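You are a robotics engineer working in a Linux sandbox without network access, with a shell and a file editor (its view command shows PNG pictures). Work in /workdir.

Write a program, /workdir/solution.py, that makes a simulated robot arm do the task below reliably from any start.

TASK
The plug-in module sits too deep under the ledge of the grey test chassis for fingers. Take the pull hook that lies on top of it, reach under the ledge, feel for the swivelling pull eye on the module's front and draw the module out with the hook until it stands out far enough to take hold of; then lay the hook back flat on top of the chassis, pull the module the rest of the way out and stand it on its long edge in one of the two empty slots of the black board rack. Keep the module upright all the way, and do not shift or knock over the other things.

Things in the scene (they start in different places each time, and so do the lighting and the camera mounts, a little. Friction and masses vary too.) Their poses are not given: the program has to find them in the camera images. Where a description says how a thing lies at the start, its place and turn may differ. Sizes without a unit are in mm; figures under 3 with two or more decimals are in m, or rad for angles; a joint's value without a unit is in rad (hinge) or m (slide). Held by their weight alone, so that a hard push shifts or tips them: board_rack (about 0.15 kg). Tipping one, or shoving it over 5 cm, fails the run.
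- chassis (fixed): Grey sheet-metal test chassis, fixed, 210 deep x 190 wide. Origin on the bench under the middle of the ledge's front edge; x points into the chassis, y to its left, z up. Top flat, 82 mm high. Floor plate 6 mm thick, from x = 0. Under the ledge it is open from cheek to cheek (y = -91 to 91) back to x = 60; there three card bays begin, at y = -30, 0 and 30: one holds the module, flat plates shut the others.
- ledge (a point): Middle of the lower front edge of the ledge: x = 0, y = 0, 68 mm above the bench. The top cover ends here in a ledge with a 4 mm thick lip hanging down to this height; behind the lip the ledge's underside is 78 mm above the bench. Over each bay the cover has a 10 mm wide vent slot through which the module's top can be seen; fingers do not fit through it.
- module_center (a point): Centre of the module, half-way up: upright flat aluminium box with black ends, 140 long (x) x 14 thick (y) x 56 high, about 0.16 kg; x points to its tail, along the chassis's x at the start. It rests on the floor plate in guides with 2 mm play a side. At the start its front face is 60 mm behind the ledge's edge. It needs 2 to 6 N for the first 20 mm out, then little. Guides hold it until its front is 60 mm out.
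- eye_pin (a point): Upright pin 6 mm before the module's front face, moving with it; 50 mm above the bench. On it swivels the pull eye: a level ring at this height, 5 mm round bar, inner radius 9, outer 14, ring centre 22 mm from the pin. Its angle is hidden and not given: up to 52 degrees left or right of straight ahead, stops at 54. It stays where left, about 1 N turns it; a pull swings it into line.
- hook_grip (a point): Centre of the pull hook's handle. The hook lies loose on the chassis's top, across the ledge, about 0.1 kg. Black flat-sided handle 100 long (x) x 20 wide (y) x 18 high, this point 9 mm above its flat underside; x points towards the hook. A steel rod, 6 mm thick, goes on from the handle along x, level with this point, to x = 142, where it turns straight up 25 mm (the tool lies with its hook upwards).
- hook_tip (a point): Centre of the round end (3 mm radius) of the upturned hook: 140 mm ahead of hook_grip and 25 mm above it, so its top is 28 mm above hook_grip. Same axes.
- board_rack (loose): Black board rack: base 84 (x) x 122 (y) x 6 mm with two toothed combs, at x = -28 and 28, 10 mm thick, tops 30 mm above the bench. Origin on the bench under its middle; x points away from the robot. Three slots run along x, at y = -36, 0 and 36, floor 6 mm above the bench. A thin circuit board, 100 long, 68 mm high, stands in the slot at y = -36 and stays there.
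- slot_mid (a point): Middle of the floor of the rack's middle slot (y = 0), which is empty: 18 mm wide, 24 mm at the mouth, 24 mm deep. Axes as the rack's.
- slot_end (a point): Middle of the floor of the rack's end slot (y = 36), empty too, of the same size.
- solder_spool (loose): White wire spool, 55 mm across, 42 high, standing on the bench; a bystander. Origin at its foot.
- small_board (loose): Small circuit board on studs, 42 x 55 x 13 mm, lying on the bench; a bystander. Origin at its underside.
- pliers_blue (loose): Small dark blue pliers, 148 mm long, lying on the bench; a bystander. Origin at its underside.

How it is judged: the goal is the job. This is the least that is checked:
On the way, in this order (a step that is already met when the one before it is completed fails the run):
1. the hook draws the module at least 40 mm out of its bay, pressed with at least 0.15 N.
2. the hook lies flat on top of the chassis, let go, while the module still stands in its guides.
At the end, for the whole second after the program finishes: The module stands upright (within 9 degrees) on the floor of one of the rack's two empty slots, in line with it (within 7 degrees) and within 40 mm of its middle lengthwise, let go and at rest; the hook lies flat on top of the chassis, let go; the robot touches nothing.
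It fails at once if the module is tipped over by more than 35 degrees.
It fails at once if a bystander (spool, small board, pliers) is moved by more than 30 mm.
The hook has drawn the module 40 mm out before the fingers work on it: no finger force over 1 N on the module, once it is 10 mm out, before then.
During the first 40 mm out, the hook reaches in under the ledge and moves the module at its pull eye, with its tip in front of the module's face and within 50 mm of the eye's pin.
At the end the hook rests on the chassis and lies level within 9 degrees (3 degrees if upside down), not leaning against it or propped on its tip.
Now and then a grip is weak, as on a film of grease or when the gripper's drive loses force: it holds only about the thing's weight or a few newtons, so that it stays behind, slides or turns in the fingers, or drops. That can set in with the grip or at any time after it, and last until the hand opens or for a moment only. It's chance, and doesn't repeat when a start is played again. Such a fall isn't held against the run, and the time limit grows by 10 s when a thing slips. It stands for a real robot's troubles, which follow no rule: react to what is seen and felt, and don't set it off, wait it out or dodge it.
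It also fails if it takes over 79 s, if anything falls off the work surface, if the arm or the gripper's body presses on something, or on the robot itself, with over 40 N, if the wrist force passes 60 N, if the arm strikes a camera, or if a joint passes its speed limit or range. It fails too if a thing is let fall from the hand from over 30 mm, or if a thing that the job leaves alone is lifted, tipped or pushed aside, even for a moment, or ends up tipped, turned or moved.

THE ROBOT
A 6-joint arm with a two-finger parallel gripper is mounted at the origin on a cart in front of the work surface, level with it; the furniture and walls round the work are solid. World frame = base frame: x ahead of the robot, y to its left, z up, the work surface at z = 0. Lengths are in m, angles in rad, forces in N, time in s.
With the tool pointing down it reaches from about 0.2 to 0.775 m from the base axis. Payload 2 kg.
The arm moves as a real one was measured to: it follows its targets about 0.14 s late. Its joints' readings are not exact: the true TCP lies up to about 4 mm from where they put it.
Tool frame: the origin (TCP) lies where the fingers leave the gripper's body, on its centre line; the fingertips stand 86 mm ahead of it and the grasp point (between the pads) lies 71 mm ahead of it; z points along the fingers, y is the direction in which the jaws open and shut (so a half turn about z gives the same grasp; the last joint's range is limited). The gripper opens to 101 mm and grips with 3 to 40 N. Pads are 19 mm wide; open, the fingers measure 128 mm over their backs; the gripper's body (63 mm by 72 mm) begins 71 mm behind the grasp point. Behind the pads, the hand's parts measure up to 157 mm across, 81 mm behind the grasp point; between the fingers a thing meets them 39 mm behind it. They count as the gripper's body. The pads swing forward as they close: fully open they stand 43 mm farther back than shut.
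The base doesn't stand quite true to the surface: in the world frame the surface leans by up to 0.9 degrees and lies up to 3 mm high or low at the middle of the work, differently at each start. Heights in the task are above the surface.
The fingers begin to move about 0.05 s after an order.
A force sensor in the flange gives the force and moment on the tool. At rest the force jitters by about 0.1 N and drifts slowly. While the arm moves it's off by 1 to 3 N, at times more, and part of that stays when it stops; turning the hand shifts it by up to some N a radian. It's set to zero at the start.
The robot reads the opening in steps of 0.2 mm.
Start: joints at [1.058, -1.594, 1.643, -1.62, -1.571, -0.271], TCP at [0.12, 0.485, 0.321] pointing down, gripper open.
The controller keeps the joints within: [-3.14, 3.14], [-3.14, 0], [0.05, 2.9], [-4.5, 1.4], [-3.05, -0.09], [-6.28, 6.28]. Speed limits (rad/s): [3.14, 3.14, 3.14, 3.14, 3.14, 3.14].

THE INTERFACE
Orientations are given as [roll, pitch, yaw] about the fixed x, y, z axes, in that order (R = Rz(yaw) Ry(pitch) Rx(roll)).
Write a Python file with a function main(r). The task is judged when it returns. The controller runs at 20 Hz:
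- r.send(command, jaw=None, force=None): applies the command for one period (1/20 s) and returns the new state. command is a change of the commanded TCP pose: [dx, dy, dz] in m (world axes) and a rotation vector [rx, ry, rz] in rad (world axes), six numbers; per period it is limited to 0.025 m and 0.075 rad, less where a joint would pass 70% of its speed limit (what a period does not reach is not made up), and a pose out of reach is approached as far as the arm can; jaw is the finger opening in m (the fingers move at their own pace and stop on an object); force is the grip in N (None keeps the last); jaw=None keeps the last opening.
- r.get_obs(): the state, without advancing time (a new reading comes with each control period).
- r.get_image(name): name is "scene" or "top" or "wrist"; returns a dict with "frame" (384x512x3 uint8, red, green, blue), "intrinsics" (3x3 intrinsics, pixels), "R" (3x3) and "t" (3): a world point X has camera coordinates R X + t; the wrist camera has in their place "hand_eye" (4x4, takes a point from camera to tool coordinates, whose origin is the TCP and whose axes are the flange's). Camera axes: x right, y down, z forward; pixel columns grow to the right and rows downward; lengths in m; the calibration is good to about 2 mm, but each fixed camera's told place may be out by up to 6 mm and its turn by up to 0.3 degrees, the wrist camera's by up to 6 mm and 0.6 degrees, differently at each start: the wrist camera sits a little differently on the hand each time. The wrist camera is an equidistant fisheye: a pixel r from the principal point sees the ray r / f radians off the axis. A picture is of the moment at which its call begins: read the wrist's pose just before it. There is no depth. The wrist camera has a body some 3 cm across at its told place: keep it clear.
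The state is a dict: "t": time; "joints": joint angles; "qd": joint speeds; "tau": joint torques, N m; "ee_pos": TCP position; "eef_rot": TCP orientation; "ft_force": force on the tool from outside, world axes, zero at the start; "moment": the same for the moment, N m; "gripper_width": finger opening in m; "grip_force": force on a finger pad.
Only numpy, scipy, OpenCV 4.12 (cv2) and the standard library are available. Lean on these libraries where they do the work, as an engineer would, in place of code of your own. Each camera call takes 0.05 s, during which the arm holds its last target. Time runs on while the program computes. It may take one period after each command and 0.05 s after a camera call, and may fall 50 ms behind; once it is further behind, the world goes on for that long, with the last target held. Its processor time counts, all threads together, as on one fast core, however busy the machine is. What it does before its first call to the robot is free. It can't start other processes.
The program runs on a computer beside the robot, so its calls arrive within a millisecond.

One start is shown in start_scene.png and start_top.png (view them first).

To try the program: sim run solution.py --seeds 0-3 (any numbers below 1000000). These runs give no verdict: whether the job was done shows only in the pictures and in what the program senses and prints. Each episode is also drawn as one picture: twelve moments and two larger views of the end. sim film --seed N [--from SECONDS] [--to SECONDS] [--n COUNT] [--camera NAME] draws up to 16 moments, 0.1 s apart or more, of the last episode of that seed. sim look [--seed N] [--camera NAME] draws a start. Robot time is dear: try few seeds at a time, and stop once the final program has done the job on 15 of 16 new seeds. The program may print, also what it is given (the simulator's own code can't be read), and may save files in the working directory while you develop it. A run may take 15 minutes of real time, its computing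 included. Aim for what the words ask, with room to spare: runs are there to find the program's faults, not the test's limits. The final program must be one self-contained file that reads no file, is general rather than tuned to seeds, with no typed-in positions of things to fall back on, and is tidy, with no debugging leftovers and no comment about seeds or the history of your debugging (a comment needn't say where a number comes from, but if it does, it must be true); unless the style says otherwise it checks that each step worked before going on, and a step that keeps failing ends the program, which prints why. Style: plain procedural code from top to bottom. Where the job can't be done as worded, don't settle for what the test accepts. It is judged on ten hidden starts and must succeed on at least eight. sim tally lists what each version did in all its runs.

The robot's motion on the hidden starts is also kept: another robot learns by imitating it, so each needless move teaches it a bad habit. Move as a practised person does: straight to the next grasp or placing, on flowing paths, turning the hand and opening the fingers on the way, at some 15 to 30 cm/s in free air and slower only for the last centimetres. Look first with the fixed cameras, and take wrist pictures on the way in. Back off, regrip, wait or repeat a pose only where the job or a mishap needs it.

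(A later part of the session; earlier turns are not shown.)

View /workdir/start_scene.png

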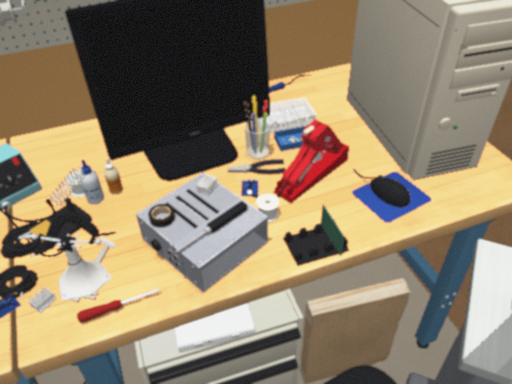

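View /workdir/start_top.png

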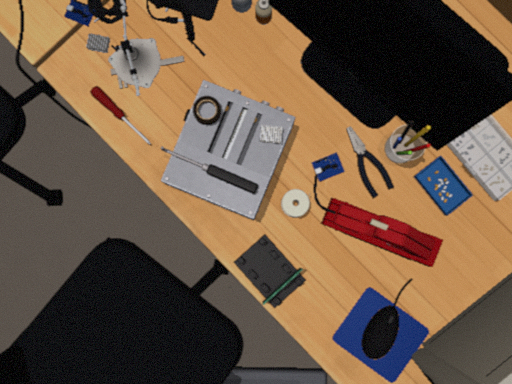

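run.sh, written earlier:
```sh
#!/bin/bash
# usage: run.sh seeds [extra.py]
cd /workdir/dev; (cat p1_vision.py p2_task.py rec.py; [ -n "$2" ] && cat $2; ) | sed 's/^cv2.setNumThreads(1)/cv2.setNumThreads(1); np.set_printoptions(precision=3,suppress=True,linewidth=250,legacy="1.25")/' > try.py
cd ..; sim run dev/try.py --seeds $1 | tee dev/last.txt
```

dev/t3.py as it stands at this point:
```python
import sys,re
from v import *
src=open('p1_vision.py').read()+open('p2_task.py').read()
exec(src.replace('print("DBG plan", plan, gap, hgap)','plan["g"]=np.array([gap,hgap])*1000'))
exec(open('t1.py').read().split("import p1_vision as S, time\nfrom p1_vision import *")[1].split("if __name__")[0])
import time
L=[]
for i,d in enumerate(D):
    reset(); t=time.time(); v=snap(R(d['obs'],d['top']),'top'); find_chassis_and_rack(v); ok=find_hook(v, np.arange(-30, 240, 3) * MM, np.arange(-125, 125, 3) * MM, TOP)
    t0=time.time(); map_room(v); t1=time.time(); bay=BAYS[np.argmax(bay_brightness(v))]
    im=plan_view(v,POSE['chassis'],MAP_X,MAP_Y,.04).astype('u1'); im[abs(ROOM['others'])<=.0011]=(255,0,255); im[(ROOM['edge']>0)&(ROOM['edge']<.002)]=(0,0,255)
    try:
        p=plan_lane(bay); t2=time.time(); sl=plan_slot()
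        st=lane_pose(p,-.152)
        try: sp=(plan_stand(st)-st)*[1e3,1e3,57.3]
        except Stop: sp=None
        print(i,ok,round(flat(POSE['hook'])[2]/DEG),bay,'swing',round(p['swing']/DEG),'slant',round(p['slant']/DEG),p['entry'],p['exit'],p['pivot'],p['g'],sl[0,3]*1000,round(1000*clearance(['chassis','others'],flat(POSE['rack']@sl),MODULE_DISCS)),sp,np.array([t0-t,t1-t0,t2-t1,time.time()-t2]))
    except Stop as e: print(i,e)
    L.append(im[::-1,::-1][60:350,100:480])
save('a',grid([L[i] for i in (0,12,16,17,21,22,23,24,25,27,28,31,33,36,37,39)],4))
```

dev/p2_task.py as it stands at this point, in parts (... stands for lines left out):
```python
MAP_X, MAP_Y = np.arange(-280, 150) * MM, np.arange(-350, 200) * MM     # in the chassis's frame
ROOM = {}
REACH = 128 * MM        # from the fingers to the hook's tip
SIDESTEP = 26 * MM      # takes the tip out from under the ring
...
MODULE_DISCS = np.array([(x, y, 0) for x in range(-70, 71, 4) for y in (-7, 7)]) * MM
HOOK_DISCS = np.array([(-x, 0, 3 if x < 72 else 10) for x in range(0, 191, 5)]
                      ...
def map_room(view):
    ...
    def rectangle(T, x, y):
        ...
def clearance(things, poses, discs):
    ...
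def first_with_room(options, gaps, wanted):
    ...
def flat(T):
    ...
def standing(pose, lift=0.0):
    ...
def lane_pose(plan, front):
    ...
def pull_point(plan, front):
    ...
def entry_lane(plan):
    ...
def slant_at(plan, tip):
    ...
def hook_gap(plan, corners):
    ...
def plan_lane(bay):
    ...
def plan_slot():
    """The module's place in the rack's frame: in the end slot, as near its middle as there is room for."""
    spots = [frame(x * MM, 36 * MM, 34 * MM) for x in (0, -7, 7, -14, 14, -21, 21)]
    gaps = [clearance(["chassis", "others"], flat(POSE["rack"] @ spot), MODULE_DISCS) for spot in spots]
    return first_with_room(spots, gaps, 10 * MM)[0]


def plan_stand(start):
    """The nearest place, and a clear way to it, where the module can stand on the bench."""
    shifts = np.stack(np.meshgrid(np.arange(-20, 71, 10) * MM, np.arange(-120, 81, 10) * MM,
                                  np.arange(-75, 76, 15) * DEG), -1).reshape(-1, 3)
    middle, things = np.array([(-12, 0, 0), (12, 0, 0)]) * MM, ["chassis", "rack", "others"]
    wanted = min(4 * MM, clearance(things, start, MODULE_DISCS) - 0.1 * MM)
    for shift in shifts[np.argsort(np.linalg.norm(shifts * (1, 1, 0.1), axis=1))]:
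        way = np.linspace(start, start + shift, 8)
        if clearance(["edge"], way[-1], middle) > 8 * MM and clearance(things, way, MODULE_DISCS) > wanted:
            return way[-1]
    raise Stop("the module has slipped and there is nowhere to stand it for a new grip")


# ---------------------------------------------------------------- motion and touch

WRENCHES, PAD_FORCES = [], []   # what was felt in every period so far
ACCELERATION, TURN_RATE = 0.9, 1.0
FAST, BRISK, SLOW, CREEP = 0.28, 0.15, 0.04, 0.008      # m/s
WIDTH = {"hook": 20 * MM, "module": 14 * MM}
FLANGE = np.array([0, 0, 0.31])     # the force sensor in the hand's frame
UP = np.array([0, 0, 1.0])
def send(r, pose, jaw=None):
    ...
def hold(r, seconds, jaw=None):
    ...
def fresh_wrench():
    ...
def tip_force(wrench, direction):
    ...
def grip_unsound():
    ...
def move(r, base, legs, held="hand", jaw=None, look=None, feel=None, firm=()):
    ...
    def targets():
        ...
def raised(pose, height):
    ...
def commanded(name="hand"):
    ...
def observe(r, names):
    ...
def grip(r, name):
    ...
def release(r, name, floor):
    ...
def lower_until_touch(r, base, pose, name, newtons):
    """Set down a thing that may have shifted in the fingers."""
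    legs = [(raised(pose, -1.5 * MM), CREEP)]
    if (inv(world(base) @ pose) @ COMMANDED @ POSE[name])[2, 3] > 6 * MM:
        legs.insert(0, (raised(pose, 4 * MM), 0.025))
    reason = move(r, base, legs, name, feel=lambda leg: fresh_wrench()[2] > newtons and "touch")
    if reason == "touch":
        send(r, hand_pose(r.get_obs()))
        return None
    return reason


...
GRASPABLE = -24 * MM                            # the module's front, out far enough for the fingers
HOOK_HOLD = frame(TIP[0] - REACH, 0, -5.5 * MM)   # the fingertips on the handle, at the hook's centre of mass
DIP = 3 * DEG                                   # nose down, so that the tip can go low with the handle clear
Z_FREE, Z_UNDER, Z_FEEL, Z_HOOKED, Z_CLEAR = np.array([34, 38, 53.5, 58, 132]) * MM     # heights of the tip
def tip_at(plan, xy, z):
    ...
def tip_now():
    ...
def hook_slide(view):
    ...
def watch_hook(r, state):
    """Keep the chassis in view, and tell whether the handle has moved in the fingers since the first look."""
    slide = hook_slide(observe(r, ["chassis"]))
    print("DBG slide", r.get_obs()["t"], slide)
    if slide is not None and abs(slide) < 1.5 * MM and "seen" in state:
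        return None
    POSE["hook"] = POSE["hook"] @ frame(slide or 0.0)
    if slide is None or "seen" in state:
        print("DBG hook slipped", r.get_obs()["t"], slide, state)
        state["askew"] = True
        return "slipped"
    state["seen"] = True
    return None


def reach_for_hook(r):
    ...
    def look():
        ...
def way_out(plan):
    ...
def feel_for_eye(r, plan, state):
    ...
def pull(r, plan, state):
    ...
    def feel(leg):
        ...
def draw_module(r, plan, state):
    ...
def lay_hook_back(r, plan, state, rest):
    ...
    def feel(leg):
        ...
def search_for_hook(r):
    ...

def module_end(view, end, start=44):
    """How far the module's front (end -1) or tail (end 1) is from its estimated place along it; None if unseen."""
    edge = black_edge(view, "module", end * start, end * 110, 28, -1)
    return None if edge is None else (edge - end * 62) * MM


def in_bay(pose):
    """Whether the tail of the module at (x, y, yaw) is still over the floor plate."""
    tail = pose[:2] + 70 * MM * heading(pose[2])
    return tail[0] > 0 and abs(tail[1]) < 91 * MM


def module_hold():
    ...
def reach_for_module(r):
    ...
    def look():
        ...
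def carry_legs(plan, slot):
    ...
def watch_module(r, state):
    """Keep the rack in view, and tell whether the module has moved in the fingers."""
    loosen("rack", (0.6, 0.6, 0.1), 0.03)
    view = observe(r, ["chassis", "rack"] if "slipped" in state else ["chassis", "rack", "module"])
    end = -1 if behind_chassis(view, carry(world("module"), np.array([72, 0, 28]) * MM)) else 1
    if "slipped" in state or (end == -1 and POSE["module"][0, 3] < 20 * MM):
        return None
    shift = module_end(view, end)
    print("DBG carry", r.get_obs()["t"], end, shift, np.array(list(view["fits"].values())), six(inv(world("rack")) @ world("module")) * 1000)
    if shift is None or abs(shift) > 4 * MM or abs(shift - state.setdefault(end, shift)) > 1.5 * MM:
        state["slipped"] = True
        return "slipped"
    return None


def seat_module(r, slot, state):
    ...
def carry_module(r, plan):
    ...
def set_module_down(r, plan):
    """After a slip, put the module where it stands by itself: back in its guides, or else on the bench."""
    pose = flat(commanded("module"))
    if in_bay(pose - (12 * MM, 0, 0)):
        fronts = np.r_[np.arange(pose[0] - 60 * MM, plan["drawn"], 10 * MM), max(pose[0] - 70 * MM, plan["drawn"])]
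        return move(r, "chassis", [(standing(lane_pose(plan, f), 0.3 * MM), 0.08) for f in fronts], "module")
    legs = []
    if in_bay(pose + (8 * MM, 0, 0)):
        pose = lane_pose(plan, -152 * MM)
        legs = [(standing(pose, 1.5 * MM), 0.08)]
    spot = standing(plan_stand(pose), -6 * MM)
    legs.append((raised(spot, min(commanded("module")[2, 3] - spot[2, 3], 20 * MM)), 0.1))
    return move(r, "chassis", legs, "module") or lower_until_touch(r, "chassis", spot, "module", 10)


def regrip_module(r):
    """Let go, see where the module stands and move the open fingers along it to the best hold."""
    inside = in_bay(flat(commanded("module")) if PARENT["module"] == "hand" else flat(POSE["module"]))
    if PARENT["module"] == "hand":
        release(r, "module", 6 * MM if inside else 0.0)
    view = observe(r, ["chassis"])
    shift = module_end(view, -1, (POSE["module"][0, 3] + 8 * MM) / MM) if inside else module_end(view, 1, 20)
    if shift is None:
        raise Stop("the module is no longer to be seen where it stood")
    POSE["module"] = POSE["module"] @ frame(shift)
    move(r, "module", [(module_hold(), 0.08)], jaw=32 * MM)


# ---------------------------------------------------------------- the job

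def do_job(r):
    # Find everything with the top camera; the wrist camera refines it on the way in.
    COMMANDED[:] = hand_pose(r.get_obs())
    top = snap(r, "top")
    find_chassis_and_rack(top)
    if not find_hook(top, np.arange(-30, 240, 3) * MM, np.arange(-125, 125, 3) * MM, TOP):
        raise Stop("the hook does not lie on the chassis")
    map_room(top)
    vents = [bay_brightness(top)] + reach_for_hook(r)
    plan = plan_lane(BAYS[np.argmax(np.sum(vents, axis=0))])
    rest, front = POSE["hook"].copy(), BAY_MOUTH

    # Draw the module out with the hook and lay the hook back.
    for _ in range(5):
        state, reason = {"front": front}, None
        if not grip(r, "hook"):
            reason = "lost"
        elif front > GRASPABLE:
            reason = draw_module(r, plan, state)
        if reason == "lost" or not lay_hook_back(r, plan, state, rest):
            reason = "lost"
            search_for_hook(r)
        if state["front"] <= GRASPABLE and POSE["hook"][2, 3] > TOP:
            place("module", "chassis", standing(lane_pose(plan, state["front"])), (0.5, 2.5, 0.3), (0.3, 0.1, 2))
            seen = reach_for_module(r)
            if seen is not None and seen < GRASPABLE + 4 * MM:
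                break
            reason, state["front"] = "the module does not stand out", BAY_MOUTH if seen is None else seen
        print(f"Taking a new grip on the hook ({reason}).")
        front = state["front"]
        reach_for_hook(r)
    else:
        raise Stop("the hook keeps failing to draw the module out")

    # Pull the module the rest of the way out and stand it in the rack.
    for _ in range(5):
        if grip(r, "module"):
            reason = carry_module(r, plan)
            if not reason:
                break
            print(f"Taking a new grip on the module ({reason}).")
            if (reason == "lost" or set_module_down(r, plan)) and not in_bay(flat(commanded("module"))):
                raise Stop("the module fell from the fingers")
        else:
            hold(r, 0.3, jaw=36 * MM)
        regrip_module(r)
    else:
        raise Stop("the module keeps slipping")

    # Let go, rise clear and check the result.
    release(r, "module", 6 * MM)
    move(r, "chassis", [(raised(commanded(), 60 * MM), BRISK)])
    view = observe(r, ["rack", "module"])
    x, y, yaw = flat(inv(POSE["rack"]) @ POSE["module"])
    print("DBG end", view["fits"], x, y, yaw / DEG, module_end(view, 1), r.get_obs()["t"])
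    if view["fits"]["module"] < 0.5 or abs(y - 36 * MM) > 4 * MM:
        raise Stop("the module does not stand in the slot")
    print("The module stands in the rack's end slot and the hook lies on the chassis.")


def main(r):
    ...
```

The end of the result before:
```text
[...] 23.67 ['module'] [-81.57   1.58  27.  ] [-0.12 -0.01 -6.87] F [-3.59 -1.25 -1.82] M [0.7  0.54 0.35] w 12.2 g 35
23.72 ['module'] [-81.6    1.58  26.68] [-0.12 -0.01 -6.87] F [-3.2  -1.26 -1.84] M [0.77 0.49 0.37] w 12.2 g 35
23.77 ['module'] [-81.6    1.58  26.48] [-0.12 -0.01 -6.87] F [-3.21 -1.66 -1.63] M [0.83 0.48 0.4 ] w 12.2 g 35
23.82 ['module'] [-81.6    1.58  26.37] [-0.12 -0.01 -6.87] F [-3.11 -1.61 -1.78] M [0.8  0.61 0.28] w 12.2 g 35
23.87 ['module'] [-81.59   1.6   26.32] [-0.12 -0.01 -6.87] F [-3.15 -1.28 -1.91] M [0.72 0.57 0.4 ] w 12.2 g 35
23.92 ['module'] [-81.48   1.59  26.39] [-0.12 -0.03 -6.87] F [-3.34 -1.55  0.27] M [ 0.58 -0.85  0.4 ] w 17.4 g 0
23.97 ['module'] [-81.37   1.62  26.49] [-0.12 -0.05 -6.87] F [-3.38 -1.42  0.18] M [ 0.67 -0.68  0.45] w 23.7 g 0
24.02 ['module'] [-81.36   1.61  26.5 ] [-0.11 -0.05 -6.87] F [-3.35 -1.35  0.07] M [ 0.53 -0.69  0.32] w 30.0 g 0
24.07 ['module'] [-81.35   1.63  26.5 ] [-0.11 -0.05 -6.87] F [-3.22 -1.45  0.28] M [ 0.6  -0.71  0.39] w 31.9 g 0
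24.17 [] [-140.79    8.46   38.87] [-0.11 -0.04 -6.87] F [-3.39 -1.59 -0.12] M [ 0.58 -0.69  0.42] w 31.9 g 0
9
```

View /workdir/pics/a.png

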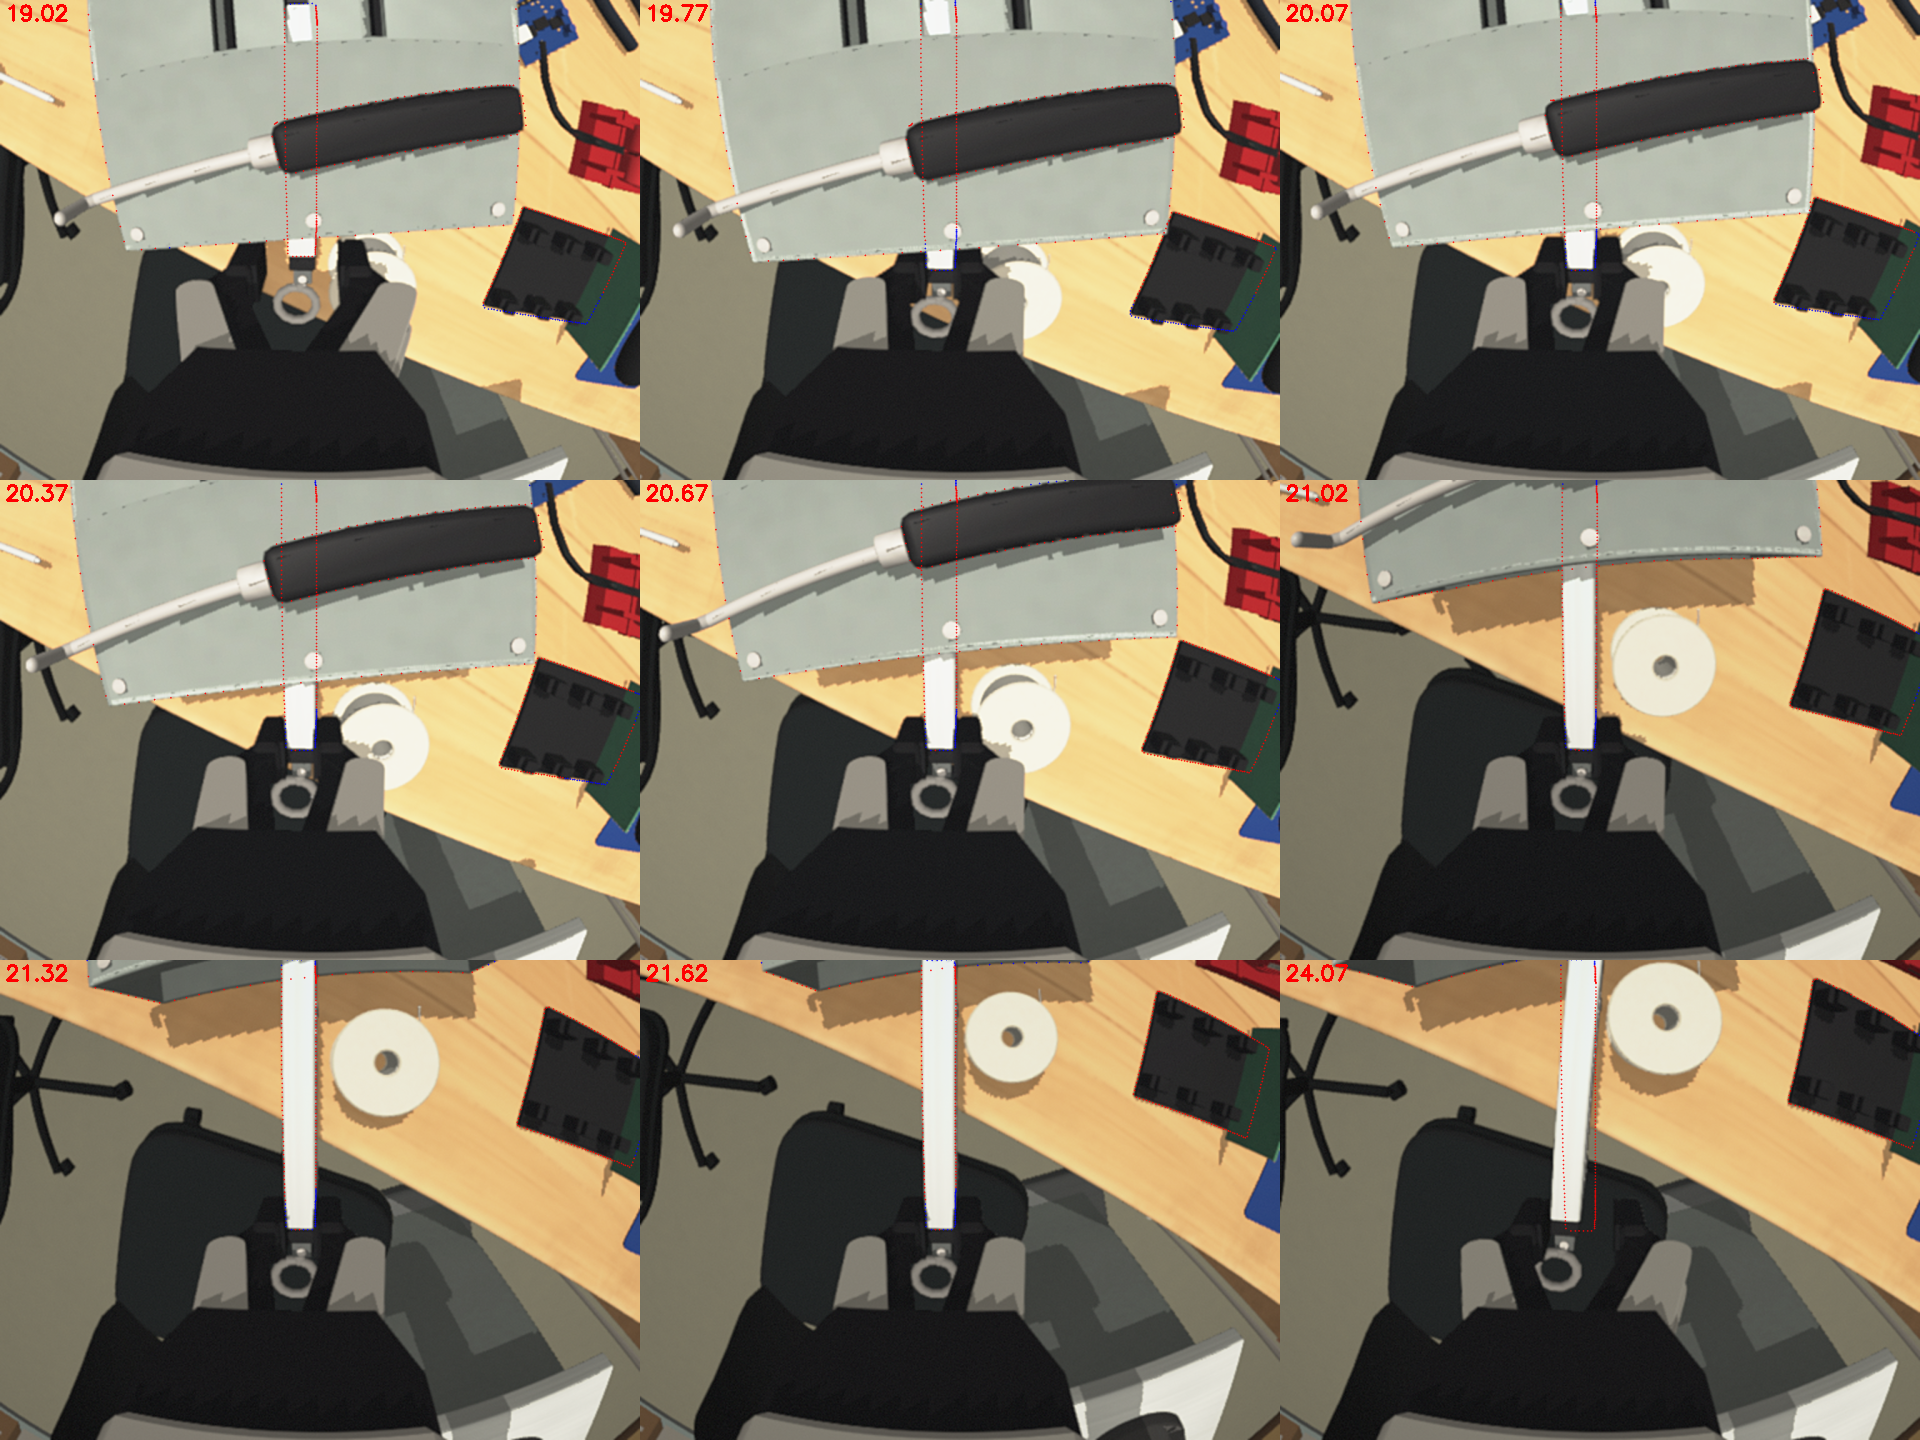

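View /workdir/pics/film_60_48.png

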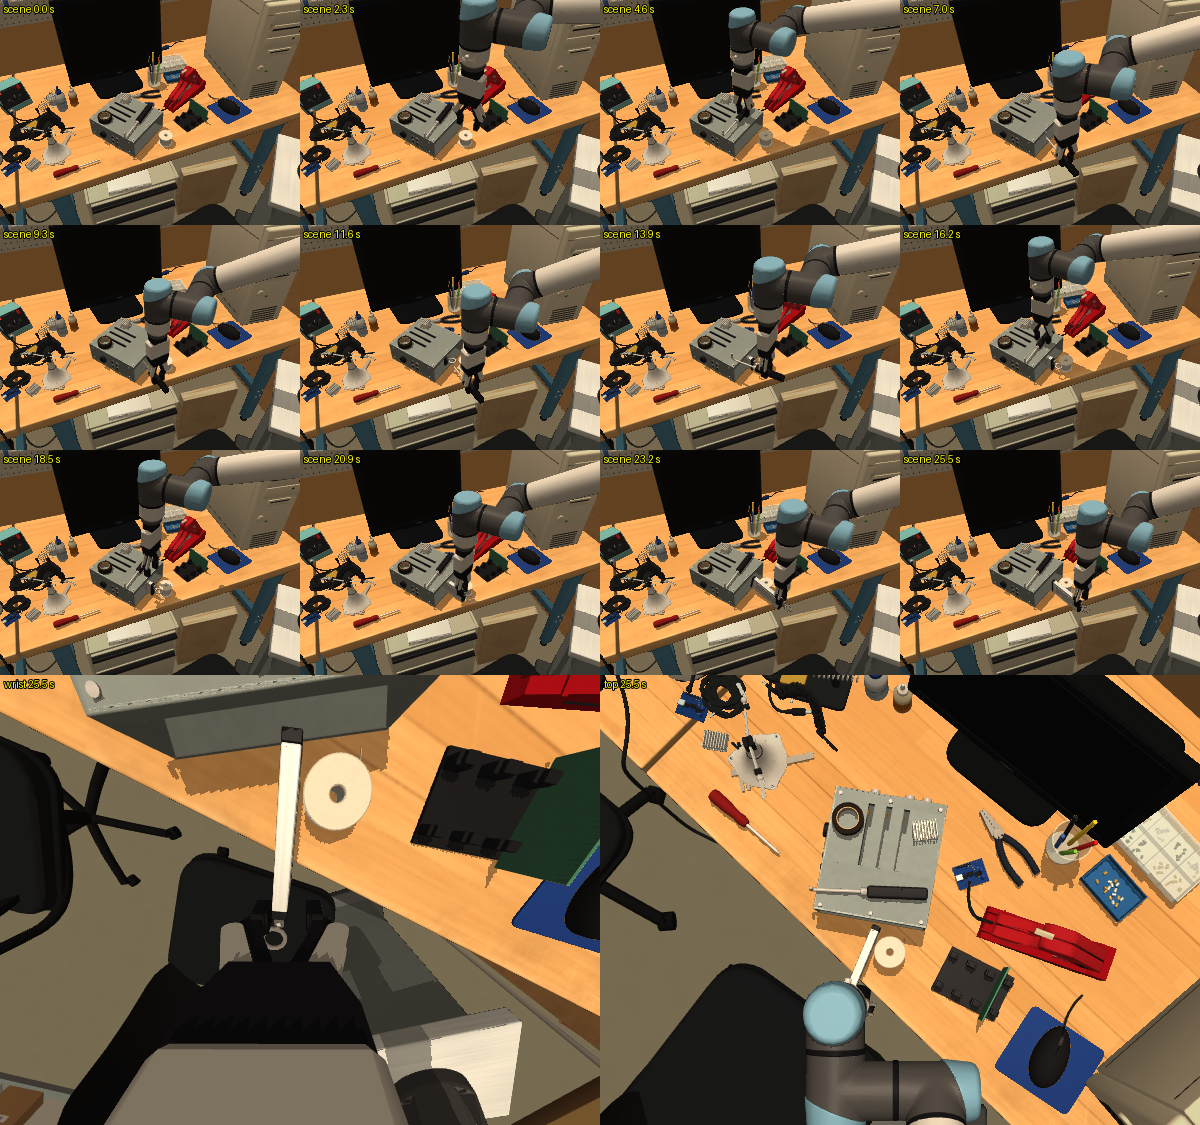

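```bash
cd /workdir/dev && cat > ed.py <<'E'
class Ed:
    def __init__(s,f): s.f=f; s.s=open(f).read()
    def rep(s,a,b,n=1):
        assert s.s.count(a)==n,(a,s.s.count(a)); s.s=s.s.replace(a,b)
    def between(s,a,b,new):
        i=s.s.index(a); j=s.s.index(b,i); s.s=s.s[:i]+new+s.s[j:]
    def save(s): open(s.f,'w').write(s.s)
E
python3 - <<'E'
from ed import Ed
e=Ed('p2_task.py')
e.rep('abs(slide) < 1.5 * MM and "seen"','abs(slide) < 2.5 * MM and "seen"')
e.rep('legs = [(raised(pose, -1.5 * MM), CREEP)]','legs = [(raised(pose, -3 * MM), CREEP)]')
e.between('def plan_stand','# ------','''def plan_stand(start):
    """The nearest place where the module can stand on the bench, with a way to it that is no tighter than the start."""
    shifts = np.stack(np.meshgrid(np.arange(-20, 71, 5) * MM, np.arange(-120, 81, 5) * MM,
                                  np.arange(-75, 76, 15) * DEG), -1).reshape(-1, 3)
    middle, things = np.array([(-12, 0, 0), (12, 0, 0)]) * MM, ["chassis", "rack", "others"]
    wanted = min(4 * MM, clearance(things, start, MODULE_DISCS) - 0.1 * MM)
    for shift in shifts[np.argsort(np.linalg.norm(shifts * (1, 1, 0.1), axis=1))]:
        spot = start + shift
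        if (clearance(["edge"], spot, middle) > 8 * MM and clearance(things, spot, MODULE_DISCS) > 4 * MM
                and clearance(things, np.linspace(start, spot, 8), MODULE_DISCS) > wanted):
            return spot
    raise Stop("the module has slipped and there is nowhere to stand it for a new grip")


''')
e.rep('''def in_bay(pose):''','''def visible_end(view):
    """The module's end that the camera should see: the tail (1) for choice, else the front (-1); 0 if neither."""
    for end in (1, -1):
        points = carry(world("module"), np.array([(end * 56, 0, 28), (end * 74, 0, 28)]) * MM)
        if np.all(in_sight(view, points, project(view, points)) & ~behind_chassis(view, points)):
            return end
    return 0


def in_bay(pose):''')
e.between('    end = -1 if behind_chassis','    shift = module_end(view, end)\n','''    end = visible_end(view)
    if "slipped" in state or not end:
        return None
''')
e.rep('abs(shift - state.setdefault(end, shift)) > 1.5 * MM','abs(shift - state.setdefault(end, shift)) > 2 * MM')
e.rep('''    legs.append((raised(spot, min(commanded("module")[2, 3] - spot[2, 3], 20 * MM)), 0.1))
''','''    height = commanded("module")[2, 3] - spot[2, 3]
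    legs += [(raised(spot, height), 0.12), (raised(spot, min(height, 15 * MM)), 0.07)]
''')
e.between('def regrip_module','# ------','''def regrip_module(r):
    """Let go, see where the module stands and bring the open fingers to the best hold."""
    inside = in_bay(flat(commanded("module")) if PARENT["module"] == "hand" else flat(POSE["module"]))
    if PARENT["module"] == "hand":
        release(r, "module", 6 * MM if inside else 0.0)
    loosen("module", (0, 2 if inside else 4, 0), (0, 0, 1 if inside else 3))
    view = observe(r, ["chassis", "module"])
    end = -1 if inside else visible_end(view)
    shift = module_end(view, end, (POSE["module"][0, 3] + 8 * MM) / MM if inside else 25) if end else None
    print("DBG regrip", r.get_obs()["t"], inside, end, shift, view["fits"], six(POSE["module"]) * 1000)
    if shift is None or not (inside or view["fits"]["module"] > 0.4):
        raise Stop("the module slipped from the fingers and no longer stands where it can be taken")
    POSE["module"] = POSE["module"] @ frame(shift)
    move(r, "module", [(module_hold(), 0.08)], jaw=32 * MM)


''')
e.rep('''            if (reason == "lost" or set_module_down(r, plan)) and not in_bay(flat(commanded("module"))):
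                raise Stop("the module fell from the fingers")
''','''            if reason != "lost":
                set_module_down(r, plan)
''')
e.save()
E
sed -n '/^def carry_module/,/^def regrip_module/p' p2_task.py; python3 t3.py | cut -c1-150 | awk '{print $1, $(NF-7),$(NF-6),$(NF-5),$(NF-4),$(NF-3),$(NF-2),$(NF-1),$NF}' | paste - -
```

```text
def carry_module(r, plan):
    """From the module in hand to the module on the slot's floor. Returns what went wrong, if anything."""
    slot, state = plan_slot(), {}
    legs = [(inv(POSE["rack"]) @ pose, speed) for pose, speed in carry_legs(plan, POSE["rack"] @ slot)]
    legs.append((raised(slot, 29 * MM), 0.08))
    reason = move(r, "rack", legs, "module", look=lambda: watch_module(r, state), firm=range(len(legs)))
    if reason in ("weak", "slipped") and clearance(["rack"], flat(commanded("module")), MODULE_DISCS) < 0:
        state["slipped"] = True         # already over the rack, so the slot is the nearest place to set it down
        reason = move(r, "rack", [(raised(slot, 34 * MM), 0.06)], "module")
    return reason or seat_module(r, slot, state)


def set_module_down(r, plan):
    """After a slip, put the module where it stands by itself: back in its guides, or else on the bench."""
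    pose = flat(commanded("module"))
    if in_bay(pose - (12 * MM, 0, 0)):
        fronts = np.r_[np.arange(pose[0] - 60 * MM, plan["drawn"], 10 * MM), max(pose[0] - 70 * MM, plan["drawn"])]
        return move(r, "chassis", [(standing(lane_pose(plan, f), 0.3 * MM), 0.08) for f in fronts], "module")
    legs = []
    if in_bay(pose + (8 * MM, 0, 0)):
        pose = lane_pose(plan, -152 * MM)
        legs = [(standing(pose, 1.5 * MM), 0.08)]
    spot = standing(plan_stand(pose), -6 * MM)
    height = commanded("module")[2, 3] - spot[2, 3]
    legs += [(raised(spot, height), 0.12), (raised(spot, min(height, 15 * MM)), 0.07)]
    return move(r, "chassis", legs, "module") or lower_until_touch(r, "chassis", spot, "module", 10)


def regrip_module(r):
0 [ 5. -45. 0.] [0.24 0.03 0.08 0.02]	1 [ 5. -25. 0.] [0.24 0.03 0.06 0.01]
2 [ 5. -20. 0.] [0.23 0.03 0.06 0.01]	3 [ 5. -70. 0.] [0.24 0.03 0.06 0.06]
4 [ 5. -40. 0.] [0.22 0.03 0.06 0.02]	5 [0. 0. 0.] [0.23 0.03 0.06 0. ]
6 5. -5. 0.] [0.23 0.03 0.06 0. ]	7 10. -65. 30.] [0.24 0.03 0.07 0.1 ]
8 [5. 0. 0.] [0.24 0.03 0.06 0. ]	9 [0. 0. 0.] [0.23 0.03 0.06 0. ]
10 [0. 0. 0.] [0.22 0.03 0.06 0. ]	11 [ 10. -45. 30.] [0.25 0.03 0.06 0.06]
12 [ 5. 0. 15.] [0.24 0.03 0.07 0.01]	13 [0. 0. 0.] [0.26 0.03 0.07 0. ]
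14 [ 5. -30. 0.] [0.26 0.03 0.07 0.01]	15 [0. 0. 0.] [0.25 0.03 0.06 0. ]
16 [0. 0. 0.] [0.23 0.03 0.06 0. ]	17 [ 5. -30. 0.] [0.23 0.03 0.07 0.01]
18 [0. 0. 0.] [0.22 0.03 0.06 0. ]	19 10. -105. 30.] [0.26 0.03 0.07 0.2 ]
20 [0. 0. 0.] [0.25 0.03 0.07 0. ]	21 [ 5. -5. 15.] [0.25 0.03 0.06 0.01]
22 [0. 0. 0.] [0.18 0.02 0.04 0. ]	23 [0. 0. 0.] [0.18 0.02 0.05 0. ]
24 [0. 0. 0.] [0.18 0.02 0.05 0. ]	25 [0. 0. 0.] [0.18 0.02 0.05 0. ]
26 [0. 0. 0.] [0.18 0.02 0.04 0. ]	27 [0. 0. 0.] [0.18 0.02 0.07 0. ]
28 [ 5. -5. 15.] [0.22 0.03 0.07 0.01]	29 [ 5. -40. 0.] [0.22 0.03 0.06 0.02]
30 [0. 0. 0.] [0.2 0.03 0.05 0. ]	31 [5. 0. 0.] [0.22 0.03 0.07 0. ]
32 [ 5. -20. 0.] [0.25 0.03 0.07 0.01]	33 [0. 0. 0.] [0.28 0.04 0.07 0. ]
34 [5. 0. 0.] [0.27 0.03 0.08 0. ]	35 [ 10. -80. 30.] [0.28 0.03 0.08 0.16]
36 [ 5. 0. 15.] [0.25 0.03 0.07 0.01]	37 [5. 0. 0.] [0.25 0.03 0.08 0. ]
38 [ 5. -25. 0.] [0.29 0.03 0.08 0.01]	39 [0. 0. 0.] [0.26 0.03 0.08 0. ]
```

```bash
cd /workdir/dev && cat > w1.py <<'E'
SCEN = {"39297": (2.6, 1.35), "36481": (5.0, 2.0), "40756": (7.8, 0.8), "42477": (4.4, 2.2)}
_st = {}
def WEAK(s, jaw, force):
    tag = s.f.name.split("_")[-1][:-4]; t = s.r.get_obs()["t"]
    for i, n in enumerate(("hook", "module")):
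        if PARENT[n] == "hand" and _st.get(n) != "done":
            t0 = _st.setdefault(n, t)
            if jaw: _st[n] = "done"
            elif t - t0 > SCEN[tag][i]:
                if n + "!" not in _st: _st[n + "!"] = 1; print("EMU weak", n, t)
                return 3
    return force
E
cat > f.sh <<'E'
grep -v "DBG carry\|DBG module\|DBG slide\|DBG plan" | cut -c1-220
E
./run.sh 5,8,9,48 w1.py | sh f.sh
```

```text
seed 5: ran (35.41 s, 0.11 s of it while the program computed)
  peaks (forces smoothed over 0.04 s; joint_speed as a share of its limit): {'wrist_N': 16.7, 'joint_speed': 0.42}
  printed:
    REC 39297
    EMU weak hook 6.7083
    DBG lay None 10.7083 [ 70.41   89.108 118.875]
    DBG laid None -3.2646240233020765e-05 11.1083
    Taking a new grip on the hook (weak).
    DBG touch 15.7083 [-0.013  0.006] [-0.02  -0.009]
    DBG pull None 18.6583 2.373552928185704
    DBG lay None 21.8583 [ 70.177  89.135 116.63 ]
    DBG laid None 9.741559504880826e-05 22.2583
    EMU weak module 26.5583
    Taking a new grip on the module (weak).
    DBG regrip 29.2083 False 1 -5.968822228616943e-05 {'chassis': 1.0, 'module': 0.9925373134328358} [-90.131 -74.753  27.96   -0.064   0.534 -20.179]
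    DBG seat 33.0583 [-0.105 -0.009 -0.971 -0.012  0.362 -0.013]
    DBG end {'rack': 1.0, 'module': 0.9147727272727273} -0.0016571428886575923 0.03605308375270991 0.03804351870699882 0.0029727583752690236 34.0583
    The module stands in the rack's end slot and the hook lies on the chassis.
seed 8: ran (35.8 s, 0.15 s of it while the program computed)
  peaks (forces smoothed over 0.04 s; joint_speed as a share of its limit): {'wrist_N': 15.91, 'joint_speed': 0.4}
  printed:
    REC 36481
    DBG touch 8.0 [-0.013  0.004] [-0.019 -0.011]
    EMU weak hook 9.05
    DBG lay None 14.15 [ 79.149 110.632 119.406]
    DBG laid None 9.070550432596747e-05 14.55
    Taking a new grip on the hook (weak).
    DBG touch 19.3 [-0.013  0.001] [-0.016 -0.015]
    DBG pull None 22.35 2.0342541712080324
    DBG lay None 25.5 [ 79.036 110.713 116.666]
    DBG laid None -8.50839942438597e-06 25.9
    EMU weak module 30.85
    DBG end {'rack': 1.0, 'module': 0.9787234042553191} 0.0013886703848432283 0.03558643532312131 0.3960433025970917 0.0009234646777837057 34.45
    The module stands in the rack's end slot and the hook lies on the chassis.
seed 9: ran (29.67 s, 0.12 s of it while the program computed)
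  peaks (forces smoothed over 0.04 s; joint_speed as a share of its limit): {'wrist_N': 17.19, 'joint_speed': 0.39}
  printed:
    REC 40756
    DBG touch 8.5667 [-0.013  0.003] [-0.018 -0.013]
    DBG pull None 11.5667 2.38213167670174
    EMU weak hook 12.0167
    DBG lay weak 12.0667 [-74.      0.947  35.161]
    DBG lay None 16.1667 [ 20.141 118.163 123.733]
    DBG laid None -0.001261406169997855 16.5667
    EMU weak module 20.6167
    Taking a new grip on the module (weak).
    DBG regrip 22.8667 False 1 5.401774228170808e-05 {'chassis': 1.0, 'module': 1.0} [-84.445   0.152  27.843  -0.102  -0.241   4.861]
    DBG end {'rack': 1.0, 'module': 0.8457446808510638} 0.0013534977060198905 0.035127551628989756 0.5039346498800553 -0.0001658283168815302 28.3167
    The module stands in the rack's end slot and the hook lies on the chassis.
seed 48: ran (41.98 s, 0.12 s of it while the program computed)
  peaks (forces smoothed over 0.04 s; joint_speed as a share of its limit): {'wrist_N': 22.56, 'joint_speed': 0.42}
  printed:
    REC 42477
    EMU weak hook 8.525
    DBG lay None 14.025 [ 30.765 100.085 119.073]
    DBG laid None 0.00010797848408728328 14.425
    Taking a new grip on the hook (weak).
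    DBG touch 20.025 [-0.013  0.001] [-0.016 -0.015]
    DBG pull None 22.975 2.575255641254601
    DBG lay None 26.875 [ 30.561 100.031 116.668]
    DBG laid None -2.0116889416812e-05 27.275
    EMU weak module 32.725
    Taking a new grip on the module (weak).
    DBG regrip 35.775 False -1 -0.00020380550835891854 {'chassis': 1.0, 'module': 0.9943181818181818} [ -81.385  -64.744   27.881   10.289    0.623 -147.538]
    DBG seat 39.625 [-0.04  -0.021  0.325 -0.087  0.147 -0.023]
    DBG end {'rack': 1.0, 'module': 0.9482758620689655} -0.007658402486477707 0.035578963370513694 -0.22024686602586208 0.0029133537479585953 40.625
    The module stands in the rack's end slot and the hook lies on the chassis.
seed 5 drawn, picture: /workdir/pics/film_64_5.png
seed 8 drawn, picture: /workdir/pics/film_64_8.png
seed 9 drawn, picture: /workdir/pics/film_64_9.png
seed 48 drawn, picture: /workdir/pics/film_64_48.png
4 run
```

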